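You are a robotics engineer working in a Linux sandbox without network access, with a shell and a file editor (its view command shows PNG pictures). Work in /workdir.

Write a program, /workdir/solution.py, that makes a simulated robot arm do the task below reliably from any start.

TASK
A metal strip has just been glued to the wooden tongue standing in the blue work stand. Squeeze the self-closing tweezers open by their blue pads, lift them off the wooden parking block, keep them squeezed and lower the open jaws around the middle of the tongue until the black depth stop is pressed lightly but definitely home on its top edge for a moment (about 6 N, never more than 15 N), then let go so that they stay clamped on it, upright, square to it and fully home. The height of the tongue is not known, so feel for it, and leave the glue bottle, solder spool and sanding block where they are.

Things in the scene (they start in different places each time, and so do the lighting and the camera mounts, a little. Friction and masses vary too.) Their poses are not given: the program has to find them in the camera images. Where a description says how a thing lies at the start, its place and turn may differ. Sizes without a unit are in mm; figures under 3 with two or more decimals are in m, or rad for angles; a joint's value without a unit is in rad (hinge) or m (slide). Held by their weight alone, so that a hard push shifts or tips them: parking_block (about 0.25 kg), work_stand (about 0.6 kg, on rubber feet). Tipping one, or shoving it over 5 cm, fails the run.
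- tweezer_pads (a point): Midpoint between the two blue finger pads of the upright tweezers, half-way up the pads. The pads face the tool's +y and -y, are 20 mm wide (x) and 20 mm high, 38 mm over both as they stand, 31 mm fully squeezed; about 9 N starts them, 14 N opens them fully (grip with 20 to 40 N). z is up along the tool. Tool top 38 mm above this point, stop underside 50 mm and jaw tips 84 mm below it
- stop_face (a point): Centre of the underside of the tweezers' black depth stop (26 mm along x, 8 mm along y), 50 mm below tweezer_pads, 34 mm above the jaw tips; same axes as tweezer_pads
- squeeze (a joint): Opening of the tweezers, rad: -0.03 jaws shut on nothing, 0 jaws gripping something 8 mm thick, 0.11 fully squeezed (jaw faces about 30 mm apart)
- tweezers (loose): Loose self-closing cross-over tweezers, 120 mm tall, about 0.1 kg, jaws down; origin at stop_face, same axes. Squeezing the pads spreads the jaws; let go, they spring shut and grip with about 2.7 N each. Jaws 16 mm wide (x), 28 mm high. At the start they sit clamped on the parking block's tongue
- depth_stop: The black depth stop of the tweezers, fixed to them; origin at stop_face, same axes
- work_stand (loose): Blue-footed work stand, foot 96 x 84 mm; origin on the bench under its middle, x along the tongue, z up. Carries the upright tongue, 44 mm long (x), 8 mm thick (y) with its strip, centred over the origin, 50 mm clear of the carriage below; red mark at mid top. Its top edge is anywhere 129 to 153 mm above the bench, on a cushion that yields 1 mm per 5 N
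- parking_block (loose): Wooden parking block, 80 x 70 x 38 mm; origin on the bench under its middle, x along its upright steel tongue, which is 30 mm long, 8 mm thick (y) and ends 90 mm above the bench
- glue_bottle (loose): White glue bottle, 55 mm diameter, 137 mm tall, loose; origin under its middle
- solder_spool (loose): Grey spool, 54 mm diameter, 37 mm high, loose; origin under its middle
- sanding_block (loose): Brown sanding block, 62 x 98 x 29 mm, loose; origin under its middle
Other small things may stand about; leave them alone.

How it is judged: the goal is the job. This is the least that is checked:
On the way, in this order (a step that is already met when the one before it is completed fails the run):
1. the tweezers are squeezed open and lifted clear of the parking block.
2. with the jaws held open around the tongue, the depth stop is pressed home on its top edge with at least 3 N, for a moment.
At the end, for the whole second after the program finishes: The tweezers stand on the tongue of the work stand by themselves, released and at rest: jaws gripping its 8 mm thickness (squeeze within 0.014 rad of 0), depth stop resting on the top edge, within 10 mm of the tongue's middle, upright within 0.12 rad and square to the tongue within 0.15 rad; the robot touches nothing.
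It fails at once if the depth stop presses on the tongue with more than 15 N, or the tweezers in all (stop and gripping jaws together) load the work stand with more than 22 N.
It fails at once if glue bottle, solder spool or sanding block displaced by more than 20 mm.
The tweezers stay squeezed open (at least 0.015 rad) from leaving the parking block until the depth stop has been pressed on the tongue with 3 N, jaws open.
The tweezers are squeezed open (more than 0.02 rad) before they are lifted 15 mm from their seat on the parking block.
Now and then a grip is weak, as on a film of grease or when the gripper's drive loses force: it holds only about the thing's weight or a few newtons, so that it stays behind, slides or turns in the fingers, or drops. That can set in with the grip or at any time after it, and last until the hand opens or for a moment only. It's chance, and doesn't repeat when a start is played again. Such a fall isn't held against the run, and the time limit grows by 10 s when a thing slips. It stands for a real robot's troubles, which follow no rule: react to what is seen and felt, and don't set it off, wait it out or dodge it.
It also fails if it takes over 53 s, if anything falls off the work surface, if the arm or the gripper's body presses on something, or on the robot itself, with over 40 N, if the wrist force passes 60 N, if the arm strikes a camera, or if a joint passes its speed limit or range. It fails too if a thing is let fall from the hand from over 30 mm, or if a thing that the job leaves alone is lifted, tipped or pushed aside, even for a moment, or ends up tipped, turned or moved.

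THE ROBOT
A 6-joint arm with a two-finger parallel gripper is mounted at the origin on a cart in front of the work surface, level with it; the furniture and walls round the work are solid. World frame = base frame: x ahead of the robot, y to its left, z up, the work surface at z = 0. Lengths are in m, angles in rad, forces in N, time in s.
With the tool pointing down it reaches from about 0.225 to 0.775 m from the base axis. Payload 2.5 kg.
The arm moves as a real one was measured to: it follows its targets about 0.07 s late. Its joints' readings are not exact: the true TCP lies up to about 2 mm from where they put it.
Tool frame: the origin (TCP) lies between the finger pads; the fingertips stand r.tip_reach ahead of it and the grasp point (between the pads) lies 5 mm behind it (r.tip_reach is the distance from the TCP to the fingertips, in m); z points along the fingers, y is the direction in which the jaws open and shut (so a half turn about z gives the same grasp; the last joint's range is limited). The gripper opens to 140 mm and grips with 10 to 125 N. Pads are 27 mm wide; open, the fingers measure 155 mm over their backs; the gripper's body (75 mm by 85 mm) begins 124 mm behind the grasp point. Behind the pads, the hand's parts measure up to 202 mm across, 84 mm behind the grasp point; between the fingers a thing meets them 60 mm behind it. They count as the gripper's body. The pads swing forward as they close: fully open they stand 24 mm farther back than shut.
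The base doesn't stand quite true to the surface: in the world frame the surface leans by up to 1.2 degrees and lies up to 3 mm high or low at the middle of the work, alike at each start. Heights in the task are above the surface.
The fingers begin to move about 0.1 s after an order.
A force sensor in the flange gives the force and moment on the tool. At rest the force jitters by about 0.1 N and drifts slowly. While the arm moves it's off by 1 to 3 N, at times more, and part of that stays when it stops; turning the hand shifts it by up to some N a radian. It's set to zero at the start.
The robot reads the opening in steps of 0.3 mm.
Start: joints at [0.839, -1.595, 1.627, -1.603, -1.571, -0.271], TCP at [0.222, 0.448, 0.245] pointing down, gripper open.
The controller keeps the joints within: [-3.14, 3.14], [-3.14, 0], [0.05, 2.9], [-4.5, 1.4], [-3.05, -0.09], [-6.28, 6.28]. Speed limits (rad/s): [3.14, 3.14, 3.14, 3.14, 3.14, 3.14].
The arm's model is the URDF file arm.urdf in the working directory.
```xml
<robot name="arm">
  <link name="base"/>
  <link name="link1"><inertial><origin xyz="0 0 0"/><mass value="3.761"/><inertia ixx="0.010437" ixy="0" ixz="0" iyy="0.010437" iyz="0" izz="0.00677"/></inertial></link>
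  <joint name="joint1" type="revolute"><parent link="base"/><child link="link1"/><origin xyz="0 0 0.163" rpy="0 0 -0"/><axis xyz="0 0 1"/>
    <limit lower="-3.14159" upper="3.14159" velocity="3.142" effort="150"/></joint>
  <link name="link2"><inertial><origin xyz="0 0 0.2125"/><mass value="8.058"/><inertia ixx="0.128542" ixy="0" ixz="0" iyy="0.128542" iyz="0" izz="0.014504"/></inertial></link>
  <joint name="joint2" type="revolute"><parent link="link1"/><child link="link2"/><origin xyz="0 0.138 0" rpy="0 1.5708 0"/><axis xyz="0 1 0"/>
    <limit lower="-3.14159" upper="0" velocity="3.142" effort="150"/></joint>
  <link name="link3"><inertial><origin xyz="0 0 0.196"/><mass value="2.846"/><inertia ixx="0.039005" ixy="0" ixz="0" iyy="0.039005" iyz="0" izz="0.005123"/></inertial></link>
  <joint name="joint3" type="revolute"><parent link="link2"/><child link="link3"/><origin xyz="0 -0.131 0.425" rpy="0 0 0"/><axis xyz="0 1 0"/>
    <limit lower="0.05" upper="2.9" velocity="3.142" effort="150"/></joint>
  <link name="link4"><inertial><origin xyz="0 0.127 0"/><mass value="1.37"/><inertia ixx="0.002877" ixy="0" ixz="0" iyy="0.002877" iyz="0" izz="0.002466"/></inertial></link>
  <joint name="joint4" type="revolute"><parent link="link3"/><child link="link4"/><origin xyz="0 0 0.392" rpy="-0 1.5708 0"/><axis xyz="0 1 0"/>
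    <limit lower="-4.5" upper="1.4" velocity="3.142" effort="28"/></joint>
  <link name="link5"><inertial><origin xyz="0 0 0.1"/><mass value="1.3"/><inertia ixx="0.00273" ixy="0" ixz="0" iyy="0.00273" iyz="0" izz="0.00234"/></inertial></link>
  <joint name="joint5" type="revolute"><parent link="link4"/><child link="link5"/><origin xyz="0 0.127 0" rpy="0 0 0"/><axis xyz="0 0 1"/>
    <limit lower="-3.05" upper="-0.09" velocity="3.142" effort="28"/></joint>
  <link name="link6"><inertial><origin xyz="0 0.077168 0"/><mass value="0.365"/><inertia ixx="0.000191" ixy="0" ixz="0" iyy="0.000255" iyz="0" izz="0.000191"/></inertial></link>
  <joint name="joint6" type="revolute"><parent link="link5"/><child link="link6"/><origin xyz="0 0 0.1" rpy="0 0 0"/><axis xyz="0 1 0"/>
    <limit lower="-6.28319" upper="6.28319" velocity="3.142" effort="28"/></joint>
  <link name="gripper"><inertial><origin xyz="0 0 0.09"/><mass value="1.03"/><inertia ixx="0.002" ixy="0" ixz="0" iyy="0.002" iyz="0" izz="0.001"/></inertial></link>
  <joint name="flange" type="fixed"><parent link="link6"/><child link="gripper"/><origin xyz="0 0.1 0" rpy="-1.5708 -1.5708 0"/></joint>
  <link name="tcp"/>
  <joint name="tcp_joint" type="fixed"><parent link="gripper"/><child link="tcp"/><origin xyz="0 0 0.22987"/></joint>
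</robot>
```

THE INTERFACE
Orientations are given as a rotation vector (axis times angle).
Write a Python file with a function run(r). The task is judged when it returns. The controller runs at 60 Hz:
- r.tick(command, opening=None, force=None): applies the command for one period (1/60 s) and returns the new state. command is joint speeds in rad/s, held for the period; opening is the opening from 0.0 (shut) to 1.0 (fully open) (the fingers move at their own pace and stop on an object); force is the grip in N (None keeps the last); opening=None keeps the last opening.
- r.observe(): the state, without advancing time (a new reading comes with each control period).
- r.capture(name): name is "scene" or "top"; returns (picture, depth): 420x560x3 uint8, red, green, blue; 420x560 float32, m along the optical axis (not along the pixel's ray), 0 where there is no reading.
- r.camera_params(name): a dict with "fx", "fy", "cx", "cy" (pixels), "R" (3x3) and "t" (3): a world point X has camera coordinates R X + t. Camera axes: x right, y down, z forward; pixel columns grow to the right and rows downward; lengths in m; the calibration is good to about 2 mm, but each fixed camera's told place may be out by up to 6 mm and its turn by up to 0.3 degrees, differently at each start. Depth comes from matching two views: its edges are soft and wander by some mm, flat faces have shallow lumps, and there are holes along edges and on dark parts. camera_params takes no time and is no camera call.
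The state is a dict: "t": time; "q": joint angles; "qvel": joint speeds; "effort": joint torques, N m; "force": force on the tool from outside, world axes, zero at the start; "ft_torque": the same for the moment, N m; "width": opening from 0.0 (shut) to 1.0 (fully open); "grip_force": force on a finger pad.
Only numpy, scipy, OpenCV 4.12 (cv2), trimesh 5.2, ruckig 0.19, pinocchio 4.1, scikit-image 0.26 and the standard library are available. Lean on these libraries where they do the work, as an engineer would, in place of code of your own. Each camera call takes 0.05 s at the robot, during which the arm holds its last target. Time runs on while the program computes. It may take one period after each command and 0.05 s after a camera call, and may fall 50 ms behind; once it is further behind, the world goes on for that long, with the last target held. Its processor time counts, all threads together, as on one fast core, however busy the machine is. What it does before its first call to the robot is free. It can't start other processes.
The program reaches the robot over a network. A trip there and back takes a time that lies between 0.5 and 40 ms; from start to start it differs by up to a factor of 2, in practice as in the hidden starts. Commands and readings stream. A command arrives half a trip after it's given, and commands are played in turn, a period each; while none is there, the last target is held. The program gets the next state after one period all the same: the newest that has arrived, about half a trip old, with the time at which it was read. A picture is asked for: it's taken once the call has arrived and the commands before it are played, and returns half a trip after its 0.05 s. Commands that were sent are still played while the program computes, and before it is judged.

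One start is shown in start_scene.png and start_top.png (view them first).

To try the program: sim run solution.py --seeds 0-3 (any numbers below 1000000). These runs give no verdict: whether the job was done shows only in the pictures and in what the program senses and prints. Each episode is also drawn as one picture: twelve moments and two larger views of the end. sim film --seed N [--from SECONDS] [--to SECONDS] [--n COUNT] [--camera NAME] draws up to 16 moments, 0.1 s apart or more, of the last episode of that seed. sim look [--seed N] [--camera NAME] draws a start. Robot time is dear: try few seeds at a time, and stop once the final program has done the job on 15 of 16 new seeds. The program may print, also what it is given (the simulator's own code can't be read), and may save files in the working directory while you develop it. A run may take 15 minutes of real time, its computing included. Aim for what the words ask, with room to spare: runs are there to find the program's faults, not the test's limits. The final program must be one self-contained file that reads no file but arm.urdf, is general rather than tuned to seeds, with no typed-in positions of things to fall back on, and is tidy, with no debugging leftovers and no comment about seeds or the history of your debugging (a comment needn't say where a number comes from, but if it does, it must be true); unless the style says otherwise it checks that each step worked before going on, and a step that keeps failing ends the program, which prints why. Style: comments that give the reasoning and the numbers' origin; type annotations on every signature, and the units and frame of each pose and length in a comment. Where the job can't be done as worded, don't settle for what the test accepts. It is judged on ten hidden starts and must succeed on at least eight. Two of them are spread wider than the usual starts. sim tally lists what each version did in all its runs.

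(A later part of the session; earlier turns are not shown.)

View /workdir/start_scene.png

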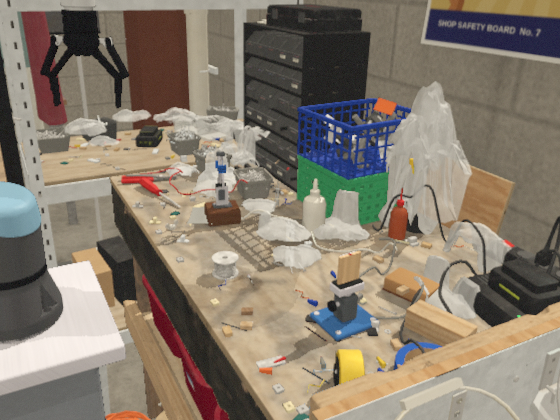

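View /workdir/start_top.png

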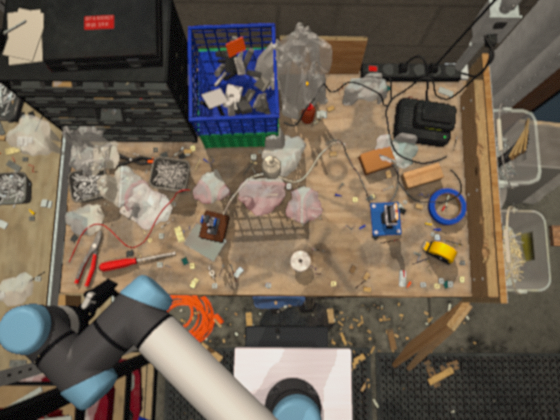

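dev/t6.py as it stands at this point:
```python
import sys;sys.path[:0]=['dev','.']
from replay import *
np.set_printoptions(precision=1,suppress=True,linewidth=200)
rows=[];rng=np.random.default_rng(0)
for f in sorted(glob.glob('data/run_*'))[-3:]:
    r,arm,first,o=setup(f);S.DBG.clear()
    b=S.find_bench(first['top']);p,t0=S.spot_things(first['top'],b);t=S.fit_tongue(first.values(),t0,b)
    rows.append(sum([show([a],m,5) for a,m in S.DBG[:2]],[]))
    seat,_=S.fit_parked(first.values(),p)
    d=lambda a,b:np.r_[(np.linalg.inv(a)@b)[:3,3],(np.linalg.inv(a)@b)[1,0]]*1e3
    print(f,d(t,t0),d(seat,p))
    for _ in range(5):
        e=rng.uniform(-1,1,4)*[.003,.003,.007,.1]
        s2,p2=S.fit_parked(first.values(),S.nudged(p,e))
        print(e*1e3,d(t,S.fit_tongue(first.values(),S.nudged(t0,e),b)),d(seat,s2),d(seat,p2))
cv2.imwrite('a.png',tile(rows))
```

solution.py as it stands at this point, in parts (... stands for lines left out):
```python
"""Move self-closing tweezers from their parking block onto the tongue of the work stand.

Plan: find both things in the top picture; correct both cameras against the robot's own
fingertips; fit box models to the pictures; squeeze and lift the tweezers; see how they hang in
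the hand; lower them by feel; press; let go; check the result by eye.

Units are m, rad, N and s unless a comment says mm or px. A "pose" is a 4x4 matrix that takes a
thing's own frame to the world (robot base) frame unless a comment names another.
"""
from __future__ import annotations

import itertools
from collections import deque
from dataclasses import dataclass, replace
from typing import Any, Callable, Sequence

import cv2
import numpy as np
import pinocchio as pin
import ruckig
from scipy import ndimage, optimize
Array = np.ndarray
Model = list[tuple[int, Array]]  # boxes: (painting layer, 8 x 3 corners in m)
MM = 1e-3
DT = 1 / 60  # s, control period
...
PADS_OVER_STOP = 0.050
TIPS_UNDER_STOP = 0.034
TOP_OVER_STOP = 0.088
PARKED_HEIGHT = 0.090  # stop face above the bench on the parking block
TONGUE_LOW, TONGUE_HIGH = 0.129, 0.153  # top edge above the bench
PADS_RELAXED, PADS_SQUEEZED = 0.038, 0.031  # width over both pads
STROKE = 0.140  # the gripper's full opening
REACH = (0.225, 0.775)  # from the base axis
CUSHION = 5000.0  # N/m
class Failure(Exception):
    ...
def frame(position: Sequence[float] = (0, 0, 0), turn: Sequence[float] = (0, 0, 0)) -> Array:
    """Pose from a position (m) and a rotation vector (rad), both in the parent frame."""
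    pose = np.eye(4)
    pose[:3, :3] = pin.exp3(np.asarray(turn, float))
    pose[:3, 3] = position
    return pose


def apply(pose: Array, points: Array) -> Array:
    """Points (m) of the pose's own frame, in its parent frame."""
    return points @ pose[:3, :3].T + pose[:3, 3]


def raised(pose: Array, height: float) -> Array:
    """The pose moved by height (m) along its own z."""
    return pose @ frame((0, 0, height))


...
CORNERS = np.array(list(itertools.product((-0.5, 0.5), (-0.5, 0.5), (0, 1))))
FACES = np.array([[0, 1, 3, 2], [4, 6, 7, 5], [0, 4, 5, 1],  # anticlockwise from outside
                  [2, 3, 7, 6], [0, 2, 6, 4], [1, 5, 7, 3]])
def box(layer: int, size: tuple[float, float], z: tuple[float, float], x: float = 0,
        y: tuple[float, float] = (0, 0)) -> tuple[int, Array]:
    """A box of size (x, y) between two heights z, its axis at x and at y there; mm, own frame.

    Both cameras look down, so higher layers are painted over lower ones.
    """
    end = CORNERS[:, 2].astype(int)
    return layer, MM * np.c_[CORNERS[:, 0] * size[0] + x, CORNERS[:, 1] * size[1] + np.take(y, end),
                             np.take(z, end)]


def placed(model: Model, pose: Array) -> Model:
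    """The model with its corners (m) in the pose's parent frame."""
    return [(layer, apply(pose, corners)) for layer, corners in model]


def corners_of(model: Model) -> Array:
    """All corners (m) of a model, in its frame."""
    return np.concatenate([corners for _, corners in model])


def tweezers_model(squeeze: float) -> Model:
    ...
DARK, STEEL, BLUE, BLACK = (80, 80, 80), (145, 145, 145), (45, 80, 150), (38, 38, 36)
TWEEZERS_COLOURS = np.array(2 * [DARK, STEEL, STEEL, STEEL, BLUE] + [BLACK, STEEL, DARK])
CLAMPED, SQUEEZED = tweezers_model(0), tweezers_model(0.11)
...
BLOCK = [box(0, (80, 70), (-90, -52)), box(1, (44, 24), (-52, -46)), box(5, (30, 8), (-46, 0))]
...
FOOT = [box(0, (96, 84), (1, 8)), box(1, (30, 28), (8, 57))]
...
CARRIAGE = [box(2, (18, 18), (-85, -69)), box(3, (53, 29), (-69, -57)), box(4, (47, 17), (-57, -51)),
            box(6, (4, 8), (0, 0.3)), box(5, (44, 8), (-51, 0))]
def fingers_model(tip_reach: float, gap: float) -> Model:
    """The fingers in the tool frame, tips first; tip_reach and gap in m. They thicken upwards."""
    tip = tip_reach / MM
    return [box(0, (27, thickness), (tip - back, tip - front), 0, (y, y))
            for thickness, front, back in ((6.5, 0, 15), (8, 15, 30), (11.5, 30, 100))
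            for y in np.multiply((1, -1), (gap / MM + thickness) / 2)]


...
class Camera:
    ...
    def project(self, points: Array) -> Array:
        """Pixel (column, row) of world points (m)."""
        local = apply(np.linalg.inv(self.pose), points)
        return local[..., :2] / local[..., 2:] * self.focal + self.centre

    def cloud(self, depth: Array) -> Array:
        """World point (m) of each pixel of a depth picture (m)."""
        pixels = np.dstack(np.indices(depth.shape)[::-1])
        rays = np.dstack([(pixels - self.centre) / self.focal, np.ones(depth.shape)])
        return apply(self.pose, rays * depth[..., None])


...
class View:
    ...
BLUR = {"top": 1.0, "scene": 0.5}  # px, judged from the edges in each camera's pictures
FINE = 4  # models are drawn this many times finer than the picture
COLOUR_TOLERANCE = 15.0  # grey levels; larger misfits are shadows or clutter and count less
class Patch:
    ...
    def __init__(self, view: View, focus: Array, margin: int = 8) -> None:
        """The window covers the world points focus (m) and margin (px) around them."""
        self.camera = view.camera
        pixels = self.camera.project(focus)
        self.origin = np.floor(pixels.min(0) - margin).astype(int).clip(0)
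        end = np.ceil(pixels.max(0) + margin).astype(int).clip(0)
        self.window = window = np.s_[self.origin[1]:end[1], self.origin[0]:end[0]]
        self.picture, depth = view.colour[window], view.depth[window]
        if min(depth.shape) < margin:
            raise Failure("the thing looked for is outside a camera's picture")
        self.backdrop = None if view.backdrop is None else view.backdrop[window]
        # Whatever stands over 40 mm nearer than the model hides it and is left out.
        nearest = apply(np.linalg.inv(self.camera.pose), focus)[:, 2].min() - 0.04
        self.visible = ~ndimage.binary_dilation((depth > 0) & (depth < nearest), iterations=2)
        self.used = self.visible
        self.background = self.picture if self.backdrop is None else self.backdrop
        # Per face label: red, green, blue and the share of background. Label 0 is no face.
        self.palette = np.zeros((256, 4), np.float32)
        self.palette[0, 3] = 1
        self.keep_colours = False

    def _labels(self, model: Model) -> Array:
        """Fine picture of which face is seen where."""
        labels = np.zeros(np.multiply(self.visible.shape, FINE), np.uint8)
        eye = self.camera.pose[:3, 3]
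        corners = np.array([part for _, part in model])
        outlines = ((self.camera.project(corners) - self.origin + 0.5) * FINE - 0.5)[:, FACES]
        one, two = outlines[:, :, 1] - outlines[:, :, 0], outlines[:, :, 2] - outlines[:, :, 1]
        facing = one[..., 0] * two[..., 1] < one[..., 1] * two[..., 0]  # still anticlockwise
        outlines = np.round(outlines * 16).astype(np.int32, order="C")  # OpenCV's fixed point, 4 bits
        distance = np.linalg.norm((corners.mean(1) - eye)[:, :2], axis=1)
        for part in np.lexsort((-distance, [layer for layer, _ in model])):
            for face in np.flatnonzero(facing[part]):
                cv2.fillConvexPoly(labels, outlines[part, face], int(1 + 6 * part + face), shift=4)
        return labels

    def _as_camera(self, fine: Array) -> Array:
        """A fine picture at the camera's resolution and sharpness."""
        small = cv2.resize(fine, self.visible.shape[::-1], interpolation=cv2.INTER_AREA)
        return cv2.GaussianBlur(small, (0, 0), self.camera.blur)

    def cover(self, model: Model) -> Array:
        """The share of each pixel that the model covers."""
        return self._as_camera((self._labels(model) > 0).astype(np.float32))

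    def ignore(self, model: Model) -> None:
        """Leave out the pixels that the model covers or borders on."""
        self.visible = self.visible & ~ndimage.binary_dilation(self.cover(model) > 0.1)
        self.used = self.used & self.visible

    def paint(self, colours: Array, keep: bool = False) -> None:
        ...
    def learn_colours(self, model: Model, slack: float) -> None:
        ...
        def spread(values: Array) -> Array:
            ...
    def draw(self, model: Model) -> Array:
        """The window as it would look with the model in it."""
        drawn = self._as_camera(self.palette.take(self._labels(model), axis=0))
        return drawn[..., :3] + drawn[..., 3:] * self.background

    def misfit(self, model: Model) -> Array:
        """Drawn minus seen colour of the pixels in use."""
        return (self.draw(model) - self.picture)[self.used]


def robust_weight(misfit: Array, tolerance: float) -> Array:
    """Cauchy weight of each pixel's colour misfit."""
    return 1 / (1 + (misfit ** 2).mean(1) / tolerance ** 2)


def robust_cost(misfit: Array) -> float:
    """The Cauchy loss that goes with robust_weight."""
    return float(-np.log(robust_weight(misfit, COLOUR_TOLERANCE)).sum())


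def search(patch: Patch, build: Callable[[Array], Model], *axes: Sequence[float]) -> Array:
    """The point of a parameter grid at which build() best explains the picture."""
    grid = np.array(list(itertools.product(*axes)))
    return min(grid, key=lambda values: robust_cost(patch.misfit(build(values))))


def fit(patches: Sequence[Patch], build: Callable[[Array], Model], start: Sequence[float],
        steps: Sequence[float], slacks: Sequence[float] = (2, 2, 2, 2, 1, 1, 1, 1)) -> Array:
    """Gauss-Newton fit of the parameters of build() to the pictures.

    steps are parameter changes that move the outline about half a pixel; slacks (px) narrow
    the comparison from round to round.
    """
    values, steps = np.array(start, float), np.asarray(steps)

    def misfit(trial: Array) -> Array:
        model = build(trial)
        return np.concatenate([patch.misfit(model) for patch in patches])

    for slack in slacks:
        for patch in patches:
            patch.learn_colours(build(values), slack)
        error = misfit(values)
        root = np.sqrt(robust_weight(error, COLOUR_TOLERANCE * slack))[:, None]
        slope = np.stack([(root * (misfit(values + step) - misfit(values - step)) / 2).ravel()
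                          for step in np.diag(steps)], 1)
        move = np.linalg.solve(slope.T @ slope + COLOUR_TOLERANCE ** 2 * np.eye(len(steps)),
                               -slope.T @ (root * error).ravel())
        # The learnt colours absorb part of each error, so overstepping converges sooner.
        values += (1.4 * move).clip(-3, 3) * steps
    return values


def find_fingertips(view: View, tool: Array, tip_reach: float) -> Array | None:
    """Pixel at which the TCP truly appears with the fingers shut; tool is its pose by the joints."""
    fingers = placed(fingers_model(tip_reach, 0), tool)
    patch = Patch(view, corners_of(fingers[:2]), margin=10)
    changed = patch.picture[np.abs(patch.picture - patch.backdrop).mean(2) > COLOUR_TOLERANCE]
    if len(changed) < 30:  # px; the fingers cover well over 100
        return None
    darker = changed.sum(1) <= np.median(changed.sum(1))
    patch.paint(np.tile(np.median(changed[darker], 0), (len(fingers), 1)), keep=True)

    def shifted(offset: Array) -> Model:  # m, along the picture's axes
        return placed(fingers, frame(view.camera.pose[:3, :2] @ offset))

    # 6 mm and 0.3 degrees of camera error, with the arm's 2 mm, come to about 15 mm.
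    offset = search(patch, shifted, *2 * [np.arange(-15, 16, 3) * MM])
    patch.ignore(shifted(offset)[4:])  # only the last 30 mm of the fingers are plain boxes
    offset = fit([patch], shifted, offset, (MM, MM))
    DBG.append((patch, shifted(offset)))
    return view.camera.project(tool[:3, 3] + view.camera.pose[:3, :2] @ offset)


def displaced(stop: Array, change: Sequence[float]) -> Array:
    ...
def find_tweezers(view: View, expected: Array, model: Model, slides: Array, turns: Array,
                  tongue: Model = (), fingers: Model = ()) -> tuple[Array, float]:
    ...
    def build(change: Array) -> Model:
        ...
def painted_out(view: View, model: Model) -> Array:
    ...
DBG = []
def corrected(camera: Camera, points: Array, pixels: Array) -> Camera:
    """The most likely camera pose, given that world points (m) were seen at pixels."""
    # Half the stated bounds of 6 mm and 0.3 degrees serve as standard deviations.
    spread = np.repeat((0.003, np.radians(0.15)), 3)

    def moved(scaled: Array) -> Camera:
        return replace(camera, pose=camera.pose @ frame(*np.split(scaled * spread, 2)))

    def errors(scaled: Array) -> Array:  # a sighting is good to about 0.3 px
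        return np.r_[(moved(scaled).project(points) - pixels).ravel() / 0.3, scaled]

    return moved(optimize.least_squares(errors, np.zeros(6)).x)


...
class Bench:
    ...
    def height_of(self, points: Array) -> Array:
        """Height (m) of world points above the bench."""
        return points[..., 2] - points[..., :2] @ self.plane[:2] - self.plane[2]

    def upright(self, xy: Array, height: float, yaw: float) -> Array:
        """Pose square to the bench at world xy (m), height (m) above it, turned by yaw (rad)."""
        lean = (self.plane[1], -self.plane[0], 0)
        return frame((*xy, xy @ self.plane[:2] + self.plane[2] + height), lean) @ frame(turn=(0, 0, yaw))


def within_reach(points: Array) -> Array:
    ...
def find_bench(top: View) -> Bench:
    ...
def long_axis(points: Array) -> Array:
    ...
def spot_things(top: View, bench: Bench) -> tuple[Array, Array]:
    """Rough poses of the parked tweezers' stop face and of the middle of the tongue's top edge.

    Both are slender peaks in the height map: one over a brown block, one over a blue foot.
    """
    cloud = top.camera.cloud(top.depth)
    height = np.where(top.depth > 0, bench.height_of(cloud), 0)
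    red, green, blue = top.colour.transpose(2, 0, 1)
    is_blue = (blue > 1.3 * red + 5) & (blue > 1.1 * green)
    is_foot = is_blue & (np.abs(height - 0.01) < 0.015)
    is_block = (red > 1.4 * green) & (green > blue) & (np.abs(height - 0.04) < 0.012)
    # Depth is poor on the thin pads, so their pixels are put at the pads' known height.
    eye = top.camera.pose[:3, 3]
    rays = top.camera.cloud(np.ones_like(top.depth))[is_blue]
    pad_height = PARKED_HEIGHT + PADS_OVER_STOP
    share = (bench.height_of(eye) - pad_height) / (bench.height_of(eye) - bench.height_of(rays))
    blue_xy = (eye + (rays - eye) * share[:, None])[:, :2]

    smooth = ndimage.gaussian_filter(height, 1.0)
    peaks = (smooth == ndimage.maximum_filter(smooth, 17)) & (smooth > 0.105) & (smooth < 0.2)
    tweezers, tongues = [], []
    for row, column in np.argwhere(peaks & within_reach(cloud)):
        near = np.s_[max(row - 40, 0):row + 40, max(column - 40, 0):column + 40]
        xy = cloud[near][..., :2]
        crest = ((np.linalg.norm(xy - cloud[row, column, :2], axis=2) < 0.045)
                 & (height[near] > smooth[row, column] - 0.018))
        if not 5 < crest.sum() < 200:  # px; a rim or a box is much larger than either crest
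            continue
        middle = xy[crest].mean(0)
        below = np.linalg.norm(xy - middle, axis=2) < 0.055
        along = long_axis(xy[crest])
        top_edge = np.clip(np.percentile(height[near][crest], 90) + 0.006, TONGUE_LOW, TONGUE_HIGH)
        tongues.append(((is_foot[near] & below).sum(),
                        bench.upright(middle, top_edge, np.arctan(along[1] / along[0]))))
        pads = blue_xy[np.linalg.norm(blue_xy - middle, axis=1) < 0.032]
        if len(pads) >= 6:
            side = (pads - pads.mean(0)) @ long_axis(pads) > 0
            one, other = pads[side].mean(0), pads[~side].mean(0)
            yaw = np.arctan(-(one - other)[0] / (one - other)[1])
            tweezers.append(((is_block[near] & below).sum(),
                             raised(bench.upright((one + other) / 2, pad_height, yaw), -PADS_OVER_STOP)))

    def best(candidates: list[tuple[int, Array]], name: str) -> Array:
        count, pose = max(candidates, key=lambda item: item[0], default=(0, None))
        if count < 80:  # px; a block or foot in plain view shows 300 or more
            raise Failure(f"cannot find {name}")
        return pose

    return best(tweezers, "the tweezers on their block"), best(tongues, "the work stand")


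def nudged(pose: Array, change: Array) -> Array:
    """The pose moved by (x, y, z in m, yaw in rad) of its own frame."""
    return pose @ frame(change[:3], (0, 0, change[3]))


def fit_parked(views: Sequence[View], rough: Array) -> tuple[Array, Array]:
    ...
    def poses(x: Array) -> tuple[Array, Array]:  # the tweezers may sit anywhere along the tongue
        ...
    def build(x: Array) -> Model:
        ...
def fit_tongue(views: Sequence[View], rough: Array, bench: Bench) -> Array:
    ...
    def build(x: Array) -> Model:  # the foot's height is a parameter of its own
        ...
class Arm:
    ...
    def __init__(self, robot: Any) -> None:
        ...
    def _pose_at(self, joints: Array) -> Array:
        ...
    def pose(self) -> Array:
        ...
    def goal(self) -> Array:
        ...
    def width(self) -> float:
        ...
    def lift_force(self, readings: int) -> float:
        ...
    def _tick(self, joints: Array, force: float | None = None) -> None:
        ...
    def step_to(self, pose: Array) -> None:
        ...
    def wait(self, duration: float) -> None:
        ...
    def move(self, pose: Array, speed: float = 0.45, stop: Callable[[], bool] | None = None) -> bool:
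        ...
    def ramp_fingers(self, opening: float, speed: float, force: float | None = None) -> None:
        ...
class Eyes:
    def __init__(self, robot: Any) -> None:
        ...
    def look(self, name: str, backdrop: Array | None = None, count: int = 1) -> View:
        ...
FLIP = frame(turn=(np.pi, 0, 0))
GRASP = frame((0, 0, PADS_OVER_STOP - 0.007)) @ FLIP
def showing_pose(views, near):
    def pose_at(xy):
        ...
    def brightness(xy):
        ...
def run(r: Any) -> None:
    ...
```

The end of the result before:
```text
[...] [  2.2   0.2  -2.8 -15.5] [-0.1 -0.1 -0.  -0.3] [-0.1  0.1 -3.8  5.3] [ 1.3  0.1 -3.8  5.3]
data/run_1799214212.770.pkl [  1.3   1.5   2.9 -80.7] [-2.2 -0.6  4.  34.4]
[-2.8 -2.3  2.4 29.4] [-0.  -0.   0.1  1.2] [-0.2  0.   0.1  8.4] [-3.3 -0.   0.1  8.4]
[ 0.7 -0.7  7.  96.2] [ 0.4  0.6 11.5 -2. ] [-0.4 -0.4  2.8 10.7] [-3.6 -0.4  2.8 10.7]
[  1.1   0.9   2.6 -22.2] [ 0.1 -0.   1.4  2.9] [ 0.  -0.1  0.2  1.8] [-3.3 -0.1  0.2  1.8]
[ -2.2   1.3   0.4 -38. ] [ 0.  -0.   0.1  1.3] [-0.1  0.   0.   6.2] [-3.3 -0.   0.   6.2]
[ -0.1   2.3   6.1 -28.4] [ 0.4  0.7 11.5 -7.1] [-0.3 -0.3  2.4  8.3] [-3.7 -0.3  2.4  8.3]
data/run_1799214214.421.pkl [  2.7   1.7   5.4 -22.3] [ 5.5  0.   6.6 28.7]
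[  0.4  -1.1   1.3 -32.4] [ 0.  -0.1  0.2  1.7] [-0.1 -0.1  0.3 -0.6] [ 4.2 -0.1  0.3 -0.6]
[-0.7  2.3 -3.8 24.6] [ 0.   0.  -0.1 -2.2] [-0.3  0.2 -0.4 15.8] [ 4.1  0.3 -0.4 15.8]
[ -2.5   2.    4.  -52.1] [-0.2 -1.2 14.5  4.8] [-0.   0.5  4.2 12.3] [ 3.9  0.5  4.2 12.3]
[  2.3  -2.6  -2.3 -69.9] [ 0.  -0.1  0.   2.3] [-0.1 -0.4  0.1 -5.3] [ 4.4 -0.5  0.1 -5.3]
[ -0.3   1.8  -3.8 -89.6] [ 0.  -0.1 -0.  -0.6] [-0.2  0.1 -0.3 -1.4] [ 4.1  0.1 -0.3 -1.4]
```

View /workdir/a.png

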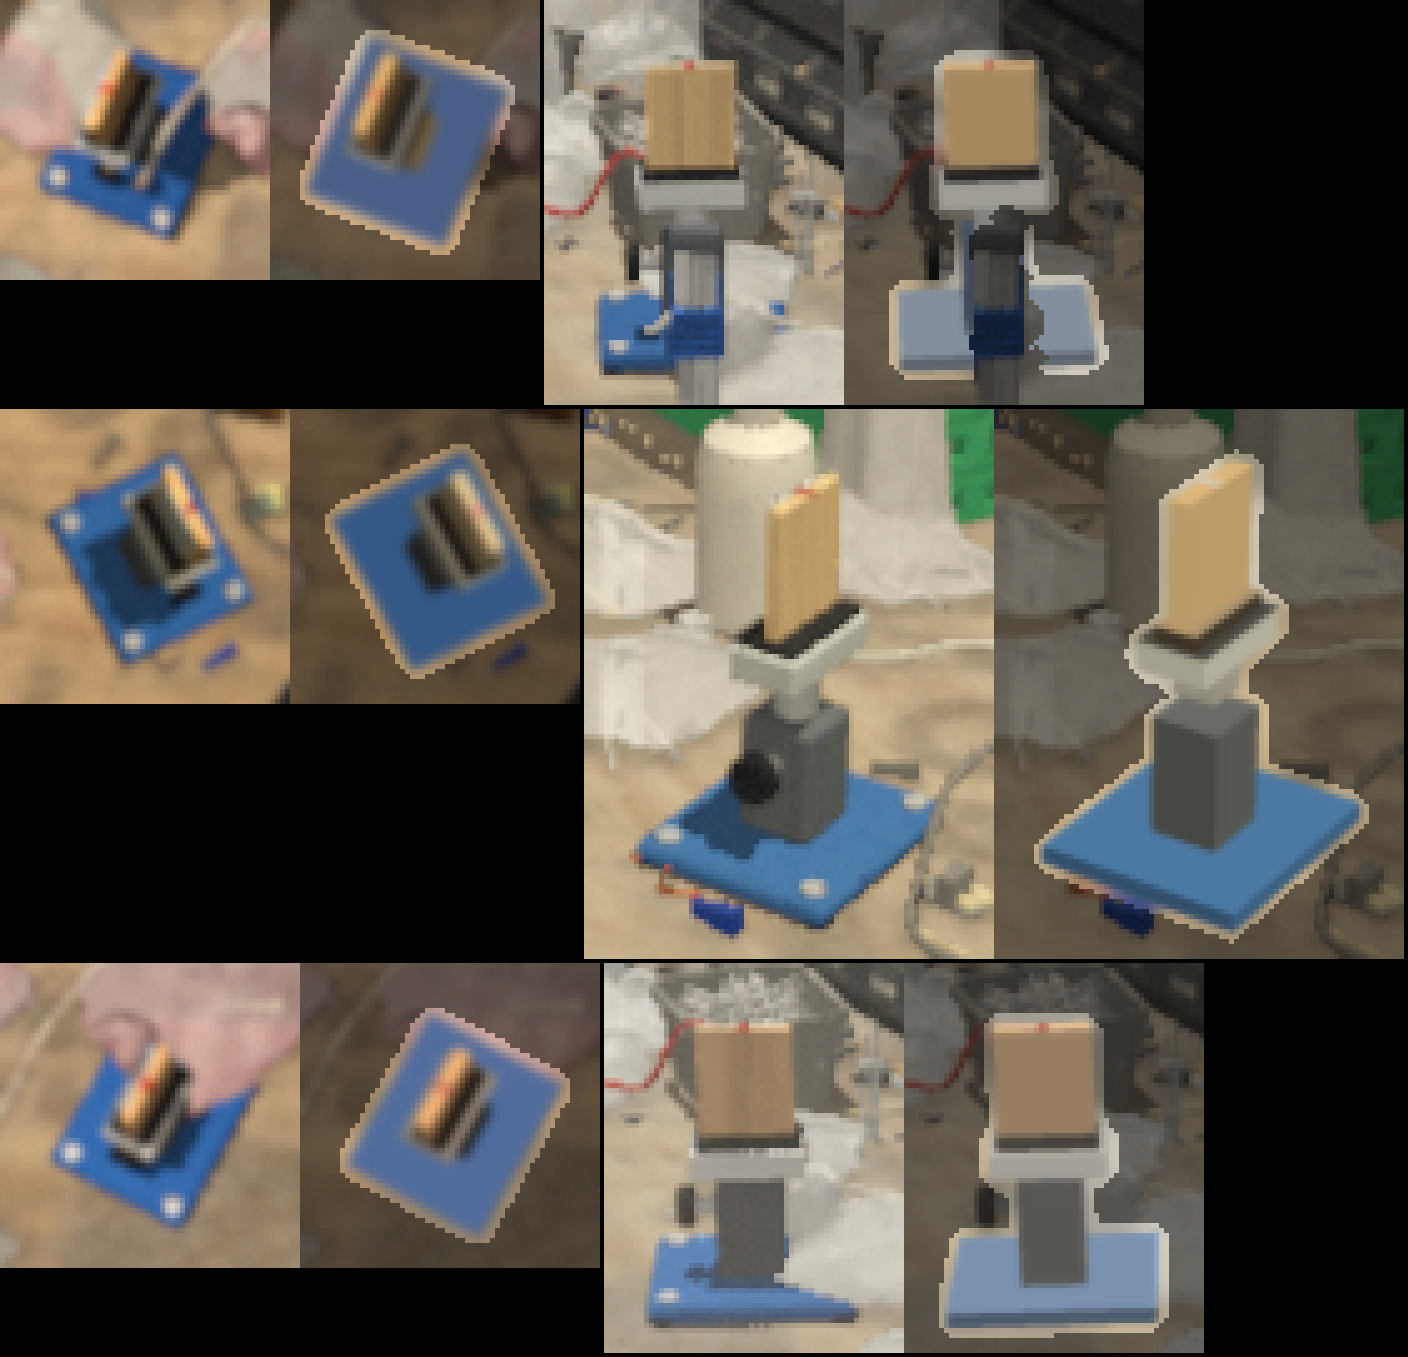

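```bash
cd /workdir; cat > dev/part_vision.py <<'E'
"""Move self-closing tweezers from their parking block onto the tongue of the work stand.

Plan: spot both things from above; correct both cameras against the robot's own fingertips; fit
box models to the pictures; squeeze and lift the tweezers; see how they hang in the hand; lower
them by feel; press; let go; check the result by eye. After a slip, find them and start again.

Units are m, rad, N and s unless a comment says mm or px. A "pose" is a 4x4 matrix that takes a
thing's own frame to the world (robot base) frame unless a comment names another. The tweezers'
own frame is that of their stop face; a tongue's lies in the middle of its top edge, x along it.
"""
from __future__ import annotations

import itertools
from collections import deque
from dataclasses import dataclass, replace
from typing import Any, Callable, Iterable, NamedTuple, Sequence

import cv2
import numpy as np
import pinocchio as pin
import ruckig
from scipy import ndimage, optimize

Array = np.ndarray
MM = 1e-3
DT = 1 / 60  # s, control period

# Figures from the task. Lengths in m, along the thing's own z unless said otherwise.
PADS_OVER_STOP = 0.050
TIPS_UNDER_STOP = 0.034
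TOP_OVER_STOP = 0.088
PADS_SQUEEZED = 0.031  # width over both pads, along y
PARKED_HEIGHT = 0.090  # the parking tongue's top edge above the bench
TONGUE_LOW, TONGUE_HIGH = 0.129, 0.153  # the work tongue's top edge above the bench
CUSHION = 5000.0  # N/m
PRESS = 6.0  # N
STROKE = 0.140  # the gripper's full opening
REACH = (0.225, 0.775)  # from the base axis
TIME_LIMIT = 53.0  # s


class Failure(Exception):
    """A step did not work and cannot be tried again; the message says why."""


class Slip(Exception):
    """The hand does not hold the tweezers (any more); the message says where it was noticed."""


# ---------------------------------------------------------------------------------- geometry

def frame(position: Sequence[float] = (0, 0, 0), turn: Sequence[float] = (0, 0, 0)) -> Array:
    """Pose from a position (m) and a rotation vector (rad), both in the parent frame."""
    pose = np.eye(4)
    pose[:3, :3] = pin.exp3(np.asarray(turn, float))
    pose[:3, 3] = position
    return pose


HALF_TURN = frame(turn=(0, 0, np.pi))  # leaves hand, tweezers and tongues looking the same
POINTING_DOWN = frame(turn=(np.pi, 0, 0))


def apply(pose: Array, points: Array) -> Array:
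    """Points (m) of the pose's own frame, in its parent frame."""
    return points @ pose[:3, :3].T + pose[:3, 3]


def raised(pose: Array, height: float) -> Array:
    """The pose moved by height (m) along its own z."""
    return pose @ frame((0, 0, height))


def nudged(pose: Array, change: Array) -> Array:
    """The pose moved by (x, y, z in m, yaw in rad) of its own frame."""
    return pose @ frame(change[:3], (0, 0, change[3]))


def displaced(stop: Array, change: Sequence[float]) -> Array:
    """The tweezers' pose after sliding along their x and z (m) and turning about the pads (rad)."""
    slip = frame((change[0], 0, change[1]), (0, change[2], 0))
    return raised(raised(stop, PADS_OVER_STOP) @ slip, -PADS_OVER_STOP)


def turned_towards(pose: Array, other: Array) -> Array:
    """The pose or its half turn about its own z, whichever is nearer the other pose."""
    return max(pose, pose @ HALF_TURN, key=lambda p: np.trace(p[:3, :3].T @ other[:3, :3]))


# ------------------------------------------------------------------------------------ models
# Colours, and the sizes that the task does not give, were read off the camera pictures.

class Box(NamedTuple):
    layer: int  # both cameras look down, so higher layers are painted over lower ones
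    colour: tuple[int, int, int]  # its usual red, green and blue
    corners: Array  # 8 x 3, m


Model = list[Box]
CORNERS = np.array(list(itertools.product((-0.5, 0.5), (-0.5, 0.5), (0, 1))))
FACES = np.array([[0, 1, 3, 2], [4, 6, 7, 5], [0, 4, 5, 1],  # anticlockwise from outside
                  [2, 3, 7, 6], [0, 2, 6, 4], [1, 5, 7, 3]])
BLACK, DARK, STEEL, WHITE = (36, 36, 34), (80, 80, 80), (145, 145, 145), (165, 165, 160)
PAD_BLUE, FOOT_BLUE, RED = (45, 80, 150), (60, 115, 180), (220, 90, 70)
BROWN, WOOD = (105, 60, 38), (175, 140, 95)


def box(layer: int, colour: tuple[int, int, int], size: tuple[float, float],
        z: tuple[float, float], x: float = 0, y: tuple[float, float] = (0, 0)) -> Box:
    """A box of size (x, y) between two heights z, its axis at x and at y there; mm, own frame."""
    end = CORNERS[:, 2].astype(int)
    return Box(layer, colour, MM * np.c_[CORNERS[:, 0] * size[0] + x,
                                         CORNERS[:, 1] * size[1] + np.take(y, end), np.take(z, end)])


def placed(model: Model, pose: Array) -> Model:
    """The model with its corners (m) in the pose's parent frame."""
    return [Box(part.layer, part.colour, apply(pose, part.corners)) for part in model]


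def corners_of(model: Model) -> Array:
    """All corners (m) of a model, in its frame."""
    return np.concatenate([part.corners for part in model])


def tweezers_model(squeeze: float) -> Model:
    """The tweezers in their own frame, opened by squeeze (rad)."""
    half = [box(5, DARK, (16, 3), (-34, -6), 0, (5.5, 5.5)),  # jaw
            box(7, STEEL, (5, 3), (-6, 14), -4.5, (6, 6)),  # its leg, crossing to the far pad
            box(8, STEEL, (5, 3), (14, 46), -4.5, (6, -13)),
            box(9, STEEL, (5, 3), (46, 78), -4.5, (-13, -2)),
            box(9, PAD_BLUE, (20, 3), (40, 60), 0, (-17.5, -17.5))]
    hinge = (0, 0, 0.082)  # m; 0.11 rad about it gives the task's jaw gap and pad width
    half = placed(half, frame(hinge, (squeeze, 0, 0)) @ frame(np.negative(hinge)))
    stop_rod_and_top = [box(7, BLACK, (26, 8), (0, 8)), box(8, STEEL, (4, 4), (8, 77)),
                        box(10, DARK, (22, 10), (77, 88))]
    return half + placed(half, HALF_TURN) + stop_rod_and_top


def fingers_model(tip_reach: float, gap: float) -> Model:
    """The fingers in the tool frame, tips first; tip_reach and gap in m. They thicken upwards."""
    tip = tip_reach / MM
    return [box(0, BLACK, (27, thickness), (tip - back, tip - front), 0, (y, y))
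            for thickness, front, back in ((6.5, 0, 15), (8, 15, 30), (11.5, 30, 100))
            for y in np.multiply((1, -1), (gap / MM + thickness) / 2)]


CLAMPED, SQUEEZED = tweezers_model(0), tweezers_model(0.11)
# The parking block in its tongue's frame.
PARKING_TONGUE = [box(5, STEEL, (30, 8), (-46, 0))]
BLOCK = [box(0, BROWN, (80, 70), (-90, -52)), box(1, (105, 105, 105), (44, 24), (-52, -46))]
# The stand's foot and column about its origin on the bench; its upper parts in the tongue's frame.
FOOT = [box(0, FOOT_BLUE, (96, 84), (1, 8)), box(1, (65, 65, 62), (30, 28), (8, 57))]
WORK_TONGUE = [box(5, WOOD, (44, 8), (-51, 0))]
CARRIAGE = [box(2, STEEL, (18, 18), (-85, -69)), box(3, WHITE, (53, 29), (-69, -57)),
            box(4, BLACK, (47, 17), (-57, -51)), box(6, RED, (4, 8), (0, 0.3))]


# ------------------------------------------------------------- fitting models to the pictures

@dataclass(frozen=True)
class Camera:
    focal: Array  # px
    centre: Array  # px
    pose: Array
    blur: float  # px, standard deviation

    def project(self, points: Array) -> Array:
        """Pixel (column, row) of world points (m)."""
        local = apply(np.linalg.inv(self.pose), points)
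        return local[..., :2] / local[..., 2:] * self.focal + self.centre

    def cloud(self, depth: Array) -> Array:
        """World point (m) of each pixel of a depth picture (m)."""
        pixels = np.dstack(np.indices(depth.shape)[::-1])
        rays = np.dstack([(pixels - self.centre) / self.focal, np.ones(depth.shape)])
        return apply(self.pose, rays * depth[..., None])


@dataclass(frozen=True)
class View:
    camera: Camera
    colour: Array
    depth: Array  # m along the optical axis, 0 without a reading
    backdrop: Array | None = None  # an earlier colour picture without the thing looked for


BLUR = {"top": 1.0, "scene": 0.5}  # px, judged from the edges in each camera's pictures
FINE = 4  # models are drawn this many times finer than the picture
COLOUR_TOLERANCE = 15.0  # grey levels; larger misfits are shadows or clutter and count less
DBG = []

def robust_weight(misfit: Array, tolerance: float = COLOUR_TOLERANCE) -> Array:
    """Cauchy weight of each pixel's colour misfit."""
    return 1 / (1 + (misfit ** 2).mean(1) / tolerance ** 2)


def robust_cost(misfit: Array) -> float:
    """The Cauchy loss that goes with robust_weight."""
    return float(-np.log(robust_weight(misfit)).sum())


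class Patch:
    """A window of one view, in which a drawn model (world frame) is compared with the picture."""

    def __init__(self, view: View, model: Model, focus: Array | None = None, margin: int = 8) -> None:
        """The window covers the model, or the world points focus (m), and margin (px) more."""
        self.camera = view.camera
        focus = corners_of(model) if focus is None else focus
        pixels = self.camera.project(focus)
        self.origin = np.floor(pixels.min(0) - margin).astype(int).clip(0)
        end = np.ceil(pixels.max(0) + margin).astype(int).clip(0)
        self.window = np.s_[self.origin[1]:end[1], self.origin[0]:end[0]]
        self.picture, depth = view.colour[self.window], view.depth[self.window]
        if min(depth.shape) < margin:
            raise Failure("the thing looked for is outside a camera's picture")
        self.backdrop = None if view.backdrop is None else view.backdrop[self.window]
        self.background = self.picture if self.backdrop is None else self.backdrop
        # Whatever stands over 40 mm nearer than the model hides it and is left out.
        nearest = apply(np.linalg.inv(self.camera.pose), focus)[:, 2].min() - 0.04
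        self.visible = ~ndimage.binary_dilation((depth > 0) & (depth < nearest), iterations=2)
        self.used = self.visible
        # Per face label: red, green, blue and the share of background. Label 0 is no face.
        self.palette = np.zeros((1 + 6 * len(model), 4), np.float32)
        self.palette[0, 3] = 1
        self.palette[1:, :3] = np.repeat([part.colour for part in model], 6, axis=0)

    def _labels(self, model: Model) -> Array:
        """Fine picture of which face is seen where."""
        labels = np.zeros(np.multiply(self.visible.shape, FINE), np.uint8)
        corners = np.array([part.corners for part in model])
        outlines = ((self.camera.project(corners) - self.origin + 0.5) * FINE - 0.5)[:, FACES]
        one, two = outlines[:, :, 1] - outlines[:, :, 0], outlines[:, :, 2] - outlines[:, :, 1]
        facing = one[..., 0] * two[..., 1] < one[..., 1] * two[..., 0]  # still anticlockwise
        outlines = np.round(outlines * 16).astype(np.int32, order="C")  # fixed point, 4 bits
        distance = np.linalg.norm(corners.mean(1)[:, :2] - self.camera.pose[:2, 3], axis=1)
        for part in np.lexsort((-distance, [part.layer for part in model])):
            for face in np.flatnonzero(facing[part]):
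                cv2.fillConvexPoly(labels, outlines[part, face], int(1 + 6 * part + face), shift=4)
        return labels

    def _as_camera(self, fine: Array) -> Array:
        """A fine picture at the camera's resolution and sharpness."""
        small = cv2.resize(np.asarray(fine, np.float32), self.visible.shape[::-1],
                           interpolation=cv2.INTER_AREA)
        return cv2.GaussianBlur(small, (0, 0), self.camera.blur)

    def cover(self, model: Model) -> Array:
        """The share of each pixel that the model covers."""
        return self._as_camera(self._labels(model) > 0)

    def ignore(self, model: Model) -> None:
        """Leave out the pixels that the model covers or borders on."""
        self.visible = self.visible & ~ndimage.binary_dilation(self.cover(model) > 0.1)
        self.used = self.used & self.visible

    def learn_background(self, model: Model, slack: float) -> None:
        """Narrow the comparison to the model, up to slack (px) out, and estimate what is behind."""
        distance = ndimage.distance_transform_edt(self.cover(model) < 0.5)
        rim = slack + self.camera.blur
        self.used = (distance <= rim + 0.5) & self.visible
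        outside = (distance > rim).astype(np.float32)[..., None]

        def spread(values: Array) -> Array:
            return np.atleast_3d(cv2.GaussianBlur(values * outside, (0, 0), 1.5 + rim / 3)) + 1e-9

        if self.backdrop is None:  # continue the surroundings in behind the model
            self.background = spread(self.picture) / spread(np.ones_like(outside))
        else:  # the known backdrop, darkened where the arm now shades it
            shade = spread(self.picture) / spread(self.backdrop)
            self.background = self.backdrop * shade.clip(0.4, 1.1)

    def learn(self, model: Model, slack: float) -> None:
        """Estimate the background, and the face colours under this start's lighting."""
        self.learn_background(model, slack)
        labels = self._labels(model)
        faces = np.flatnonzero(np.bincount(labels.ravel())[1:]) + 1
        if not len(faces):
            return
        parts = (faces - 1) // 6
        usual = np.array([model[part].colour for part in parts], float)
        cover = np.stack([self._as_camera(labels == face)[self.used] for face in faces], 1)
        seen = self.picture[self.used] - (1 - cover.sum(1))[:, None] * self.background[self.used]
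        colours = usual
        for tolerance in (2 * COLOUR_TOLERANCE, COLOUR_TOLERANCE):  # robust least squares
            weight = robust_weight(cover @ colours - seen, tolerance)[:, None]
            colours = np.linalg.solve(cover.T @ (cover * weight) + 0.1 * np.eye(len(faces)),
                                      cover.T @ (seen * weight) + 0.1 * usual)
        # A box keeps near its usual colour and is only shaded per face; otherwise thin faces
        # would take the colour of what lies next to them and the fit would stick.
        for part in np.unique(parts):
            own = parts == part
            paint = np.average(colours[own], axis=0, weights=cover[:, own].sum(0) ** 2 + 1e-6)
            gain = paint.clip(1) / model[part].colour
            gain = gain.mean().clip(0.35, 1.5) * (gain / gain.mean()).clip(0.8, 1.2)
            paint = gain * model[part].colour
            shade = (colours[own] @ paint / (paint @ paint)).clip(0.5, 1.7)
            self.palette[faces[own], :3] = shade[:, None] * paint

    def draw(self, model: Model) -> Array:
        """The window as it would look with the model in it."""
        drawn = self._as_camera(self.palette.take(self._labels(model), axis=0))
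        return drawn[..., :3] + drawn[..., 3:] * self.background

    def misfit(self, model: Model) -> Array:
        """Drawn minus seen colour of the pixels in use."""
        return (self.draw(model) - self.picture)[self.used]

    def evidence(self, model: Model) -> float:
        """Cost that the model removes, per pixel it covers: about 2 if it is there, 0 if not."""
        without = robust_cost((self.background - self.picture)[self.used])
        area = max(self.cover(model)[self.used].sum(), 30)  # px; a few pixels prove nothing
        return (without - robust_cost(self.misfit(model))) / area


def search(patch: Patch, build: Callable[[Array], Model], *axes: Sequence[float]) -> Array:
    """The point of a parameter grid at which build() best explains the picture."""
    grid = np.array(list(itertools.product(*axes)))
    return min(grid, key=lambda values: robust_cost(patch.misfit(build(values))))


def fit(patches: Sequence[Patch], build: Callable[[Array], Model], start: Sequence[float],
        steps: Sequence[float], slacks: Sequence[float] = (2, 2, 1, 1, 1, 1)) -> Array:
    """Gauss-Newton fit of the parameters of build() to the pictures.

    steps are parameter changes that move the outline about half a pixel; slacks (px) narrow
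    the comparison from round to round.
    """
    values, steps = np.array(start, float), np.asarray(steps)

    def misfit(trial: Array) -> Array:
        model = build(trial)
        return np.concatenate([patch.misfit(model) for patch in patches])

    for slack in slacks:
        for patch in patches:
            patch.learn(build(values), slack)
        error = misfit(values)
        root = np.sqrt(robust_weight(error, COLOUR_TOLERANCE * slack))[:, None]
        slope = np.stack([(root * (misfit(values + step) - misfit(values - step)) / 2).ravel()
                          for step in np.diag(steps)], 1)
        move = np.linalg.solve(slope.T @ slope + COLOUR_TOLERANCE ** 2 * np.eye(len(steps)),
                               -slope.T @ (root * error).ravel())
        # The learnt colours absorb part of each error, so overstepping converges sooner.
        values += (1.4 * move).clip(-3, 3) * steps
    return values


def fit_upright(views: Iterable[View], build: Callable[[Array], Model], heights: Array) -> Array:
    """Fit (x, y, z in m, yaw in rad, one more length in m) of a thing that stands on the bench.

    Its level edges look alike from the side, so the z values in heights (m) are tried in turn.
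    """
    steps = (MM, MM, MM, 0.03, MM)
    patches = [Patch(view, build(np.zeros(5)), margin=12) for view in views]
    start = fit(patches, build, np.zeros(5), steps, (2, 2, 2))

    def cost(values: Array) -> float:
        for patch in patches:
            patch.learn(build(values), 1)
        misfit = np.concatenate([patch.misfit(build(values)) for patch in patches])
        return robust_cost(misfit) / max(len(misfit), 1)

    start = min((np.r_[start[:2], height, start[3:]] for height in heights), key=cost)
    values = fit(patches, build, start, steps)
    DBG.extend((p, build(values)) for p in patches)
    return values


# ----------------------------------------------------------------------------- finding things

PRESENT = 0.9  # evidence; tweezers that were there scored 1.3 or more, empty seats under 0.6


@dataclass(frozen=True)
class Bench:
    plane: Array  # its z is plane @ (x, y, 1); m, world

    def height_of(self, points: Array) -> Array:
        """Height (m) of world points above the bench."""
        return points[..., 2] - points[..., :2] @ self.plane[:2] - self.plane[2]

    def upright(self, xy: Array, height: float, yaw: float) -> Array:
        """Pose square to the bench at world xy (m), height (m) above it, turned by yaw (rad)."""
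        position = (*xy, xy @ self.plane[:2] + self.plane[2] + height)
        return frame(position, (self.plane[1], -self.plane[0], 0)) @ frame(turn=(0, 0, yaw))


def within_reach(points: Array) -> Array:
    """Which world points (m) the arm can get above."""
    radius = np.hypot(points[..., 0], points[..., 1])
    return (radius > REACH[0]) & (radius < REACH[1])


def find_bench(top: View) -> Bench:
    """Plane through the points near world z = 0, with the clutter trimmed off step by step."""
    cloud = top.camera.cloud(top.depth)
    points = cloud[within_reach(cloud) & (np.abs(cloud[..., 2]) < 0.03)][::7]
    design = np.c_[points[:, :2], np.ones(len(points))]
    keep = np.ones(len(points), bool)
    for tolerance in (0.012, 0.008, 0.005, 0.004, 0.004):  # m; the depth noise is about 3 mm
        plane = np.linalg.lstsq(design[keep], points[keep, 2], rcond=None)[0]
        keep = np.abs(design @ plane - points[:, 2]) < tolerance
    return Bench(plane)


def blue_pixels(view: View) -> Array:
    red, green, blue = view.colour.transpose(2, 0, 1)
    return (blue > 1.3 * red + 5) & (blue > 1.1 * green)


def at_height(view: View, pixels: Array, bench: Bench, height: float) -> Array:
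    """World xy (m) of the masked pixels, for things known to be height (m) above the bench."""
    eye = view.camera.pose[:3, 3]
    ahead = view.camera.cloud(np.ones_like(view.depth))[pixels]
    share = (bench.height_of(eye) - height) / (bench.height_of(eye) - bench.height_of(ahead))
    return (eye + (ahead - eye) * share[:, None])[:, :2]


def long_axis(points: Array) -> Array:
    """Unit vector along which the points spread most."""
    return np.linalg.eigh(np.cov(points.T))[1][:, -1]


def spot_things(top: View, bench: Bench) -> tuple[Array, Array]:
    """Rough poses of the parked tweezers and of the work tongue.

    Both are slender peaks in the height map: one over a brown block, one over a blue foot.
    """
    cloud = top.camera.cloud(top.depth)
    height = np.where(top.depth > 0, bench.height_of(cloud), 0)  # m
    red, green, blue = top.colour.transpose(2, 0, 1)
    is_foot = blue_pixels(top) & (np.abs(height - 0.01) < 0.015)
    is_block = (red > 1.4 * green) & (green > blue) & (np.abs(height - 0.04) < 0.012)
    # Depth is poor on the thin pads, but their height is known.
    blue_xy = at_height(top, blue_pixels(top), bench, PARKED_HEIGHT + PADS_OVER_STOP)

    smooth = ndimage.gaussian_filter(height, 1.0)
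    peaks = (smooth == ndimage.maximum_filter(smooth, 17)) & (smooth > 0.105) & (smooth < 0.2)
    tweezers, tongues = [], []
    for row, column in np.argwhere(peaks & within_reach(cloud)):
        near = np.s_[max(row - 40, 0):row + 40, max(column - 40, 0):column + 40]
        xy = cloud[near][..., :2]
        crest = ((np.linalg.norm(xy - cloud[row, column, :2], axis=2) < 0.045)
                 & (height[near] > smooth[row, column] - 0.018))
        if not 5 < crest.sum() < 200:  # px; a rim or a box is much larger than either crest
            continue
        middle, along = xy[crest].mean(0), long_axis(xy[crest])
        below = np.linalg.norm(xy - middle, axis=2) < 0.055
        top_edge = np.clip(height[near][crest].max(), TONGUE_LOW, TONGUE_HIGH)
        tongues.append(((is_foot[near] & below).sum(),
                        bench.upright(middle, top_edge, np.arctan(along[1] / along[0]))))
        pads = blue_xy[np.linalg.norm(blue_xy - middle, axis=1) < 0.032]
        if len(pads) >= 6:
            side = (pads - pads.mean(0)) @ long_axis(pads) > 0
            one, other = pads[side].mean(0), pads[~side].mean(0)
            yaw = np.arctan(-(one - other)[0] / (one - other)[1])
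            tweezers.append(((is_block[near] & below).sum(),
                             bench.upright((one + other) / 2, PARKED_HEIGHT, yaw)))

    def best(candidates: list[tuple[int, Array]], name: str) -> Array:
        count, pose = max(candidates, key=lambda item: item[0], default=(0, None))
        if count < 80:  # px; a block or foot in plain view shows 300 or more
            raise Failure(f"cannot find {name}")
        return pose

    return best(tweezers, "the tweezers on their block"), best(tongues, "the work stand")


def fit_parked(views: Iterable[View], rough: Array) -> tuple[Array, Array]:
    """Poses of the parking tongue and of the tweezers on it, from a rough pose of the tweezers."""
    def poses(x: Array) -> tuple[Array, Array]:  # the tweezers may sit anywhere along the tongue
        return nudged(rough, x) @ frame((x[4], 0, 0)), nudged(rough, x)

    def build(x: Array) -> Model:
        seat, stop = poses(x)
        return placed(BLOCK + PARKING_TONGUE, seat) + placed(CLAMPED, stop)

    return poses(fit_upright(views, build, np.arange(-14, 11, 2) * MM))


def fit_tongue(views: Iterable[View], rough: Array, bench: Bench) -> Array:
    """Pose of the work tongue, from a rough one."""
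    height = bench.height_of(rough[:3, 3])

    def build(x: Array) -> Model:  # the foot's z is a parameter of its own
        return (placed(CARRIAGE + WORK_TONGUE, nudged(rough, x))
                + placed(FOOT, raised(nudged(rough, x[[0, 1, 4, 3]]), -height)))

    heights = np.arange(TONGUE_LOW - 4 * MM, TONGUE_HIGH + 5 * MM, 2 * MM) - height
    return nudged(rough, fit_upright(views, build, heights))


def find_fingertips(view: View, tool: Array, tip_reach: float) -> Array | None:
    """Pixel at which the TCP truly appears with the fingers shut; tool is its pose by the joints."""
    fingers = placed(fingers_model(tip_reach, 0), tool)
    patch = Patch(view, fingers, corners_of(fingers[:2]), margin=10)

    def shifted(offset: Array) -> Model:  # m, along the picture's axes
        return placed(fingers, frame(view.camera.pose[:3, :2] @ offset))

    changed = patch.picture[np.abs(patch.picture - patch.backdrop).mean(2) > COLOUR_TOLERANCE]
    if len(changed) < 30:  # px; the fingers cover well over 100
        return None
    patch.palette[1:, :3] = np.percentile(changed, 25, axis=0)  # darker than their shadow
    # 6 mm and 0.3 degrees of camera error, with the arm's 2 mm, come to about 15 mm.
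    offset = search(patch, shifted, *2 * [np.arange(-15, 16, 3) * MM])
    patch.ignore(shifted(offset)[4:])  # only the last 30 mm of the fingers are plain boxes
    offset = fit([patch], shifted, offset, (MM, MM))
    DBG.append((patch, shifted(offset)))
    if patch.evidence(shifted(offset)) < PRESENT:
        return None
    return view.camera.project(tool[:3, 3] + view.camera.pose[:3, :2] @ offset)


def corrected(camera: Camera, points: Array, pixels: Array) -> Camera:
    """The most likely camera pose, given that world points (m) were seen at pixels."""
    # Half the stated bounds of 6 mm and 0.3 degrees serve as standard deviations.
    spread = np.repeat((0.003, np.radians(0.15)), 3)

    def moved(scaled: Array) -> Camera:
        return replace(camera, pose=camera.pose @ frame(*np.split(scaled * spread, 2)))

    def errors(scaled: Array) -> Array:  # a sighting is taken to be good to 0.3 px
        return np.r_[(moved(scaled).project(points) - pixels).ravel() / 0.3, scaled]

    return moved(optimize.least_squares(errors, np.zeros(6)).x)


def find_tweezers(view: View, expected: Array, model: Model, slides: Array, turns: Array,
                  tongue: Model | None = None, fingers: Model | None = None) -> Array | None:
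    """How the tweezers are displaced() from the expected pose; None if they are not there.

    The fingers or the tongue (world models) keep them in their x-z plane, so one view is enough.
    slides along z (m) and turns (rad) span the search.
    """
    def build(change: Array) -> Model:
        return placed(model, displaced(expected, change)) + (tongue or [])

    extremes = itertools.product([0], slides[[0, -1]], [turns[0], 0, turns[-1]])
    focus = np.concatenate([corners_of(build(change)) for change in extremes])
    patch = Patch(view, build(np.zeros(3)), focus, margin=5)
    if fingers:
        patch.ignore(fingers)
    change = search(patch, build, [0], slides, turns)
    change = search(patch, build, np.arange(-8, 9, 2) * MM, change[1] + np.arange(-2, 3, 2) * MM,
                    change[2] + np.arange(-3, 4) * 0.04)
    change = fit([patch], build, change, (MM, MM, 0.02))
    DBG.append((patch, build(change)))
    if tongue:  # judge the tweezers alone: the tongue is there either way
        patch.ignore(tongue)
    print("evidence", round(patch.evidence(build(change)), 2), change * 1e3)
    return change if patch.evidence(build(change)) > PRESENT else None


def painted_out(view: View, model: Model) -> Array:
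    """The colour picture with the model's (world) pixels filled in from their surroundings."""
    patch = Patch(view, model)
    mask = ndimage.binary_dilation(patch.cover(model) > 0.1).astype(np.uint8)
    colour = view.colour.copy()
    colour[patch.window] = cv2.inpaint(patch.picture.astype(np.uint8), mask, 2, cv2.INPAINT_TELEA)
    return colour
E
cat dev/part_vision.py dev/part_job.py > solution.py; OMP_NUM_THREADS=1 python3 dev/t6.py
```

```text
data/run_1799214211.782.pkl [ -0.3  -2.2   5.5 136. ] [ 2.9  0.3  8.8 -7.2]
[  0.8  -1.4  -6.4 -96.7] [ -0.   -0.7   0.3 -23.9] [ 0.  -0.  -0.  -0.3] [ 1.3 -0.  -0.  -0.3]
[ 1.9  2.5  1.5 45.9] [ 0.   0.3 -0.1 10.3] [ 0.  -0.  -0.   0.1] [ 1.3 -0.  -0.   0.1]
[  0.3   2.6   4.4 -99.5] [-0.   0.1 -0.   2.3] [-0.  -0.  -0.3  1.1] [ 1.3 -0.  -0.3  1.1]
[  2.1  -2.8   3.2 -64.9] [ -0.1  -0.6   0.2 -14.4] [-0.   0.  -0.2  1. ] [ 1.3  0.  -0.2  1. ]
[  2.2   0.2  -2.8 -15.5] [ 0.   0.  -0.   2.6] [ 0.  -0.  -0.1 -0. ] [ 1.3 -0.  -0.1 -0. ]
data/run_1799214212.770.pkl [  1.    1.4   2.2 -83.8] [-2.  -0.9  3.  40.8]
[-2.8 -2.3  2.4 29.4] [-0.1 -0.   0.1 -0.2] [-0.1  0.  -0.3  5. ] [-3.1  0.  -0.3  5. ]
[ 0.7 -0.7  7.  96.2] [-0.1 -0.1 -0.  -1.3] [-0.  -0.1 -0.2  4.8] [-3.1 -0.1 -0.2  4.8]
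[  1.1   0.9   2.6 -22.2] [-0.1 -0.1 -0.  -1.8] [ 0.   0.1 -0.3 -2.4] [-3.   0.1 -0.3 -2.4]
[ -2.2   1.3   0.4 -38. ] [-0.2 -0.1 -0.  -2. ] [-0.   0.1 -0.4  4.2] [-3.   0.1 -0.4  4.2]
[ -0.1   2.3   6.1 -28.4] [-0.1 -0.1 -0.1 -2.1] [-0.   0.   0.   2.1] [-3.1 -0.   0.   2.1]
data/run_1799214214.421.pkl [  3.    1.7   4.8 -26.8] [ 5.8 -0.4  7.3 21.1]
[  0.4  -1.1   1.3 -32.4] [ 0.   0.  -0.   0.7] [-0.  -0.1 -0.1 -3.6] [ 4.7 -0.1 -0.1 -3.6]
[-0.7  2.3 -3.8 24.6] [ 0.  -0.  -0.  -0.3] [-0.3 -0.2 -0.1  9.4] [ 4.1 -0.2 -0.1  9.4]
[ -2.5   2.    4.  -52.1] [-0.   0.  -0.  -1.2] [-0.2  0.1 -0.3  5.5] [ 4.4  0.2 -0.3  5.5]
[  2.3  -2.6  -2.3 -69.9] [0.  0.  0.  0.1] [ -0.1  -0.2  -0.  -10.8] [  4.7  -0.2  -0.  -10.8]
[ -0.3   1.8  -3.8 -89.6] [ 0.   0.  -0.  -0.1] [-0.  -0.1 -0.2 -5.5] [ 4.5 -0.1 -0.2 -5.5]
```

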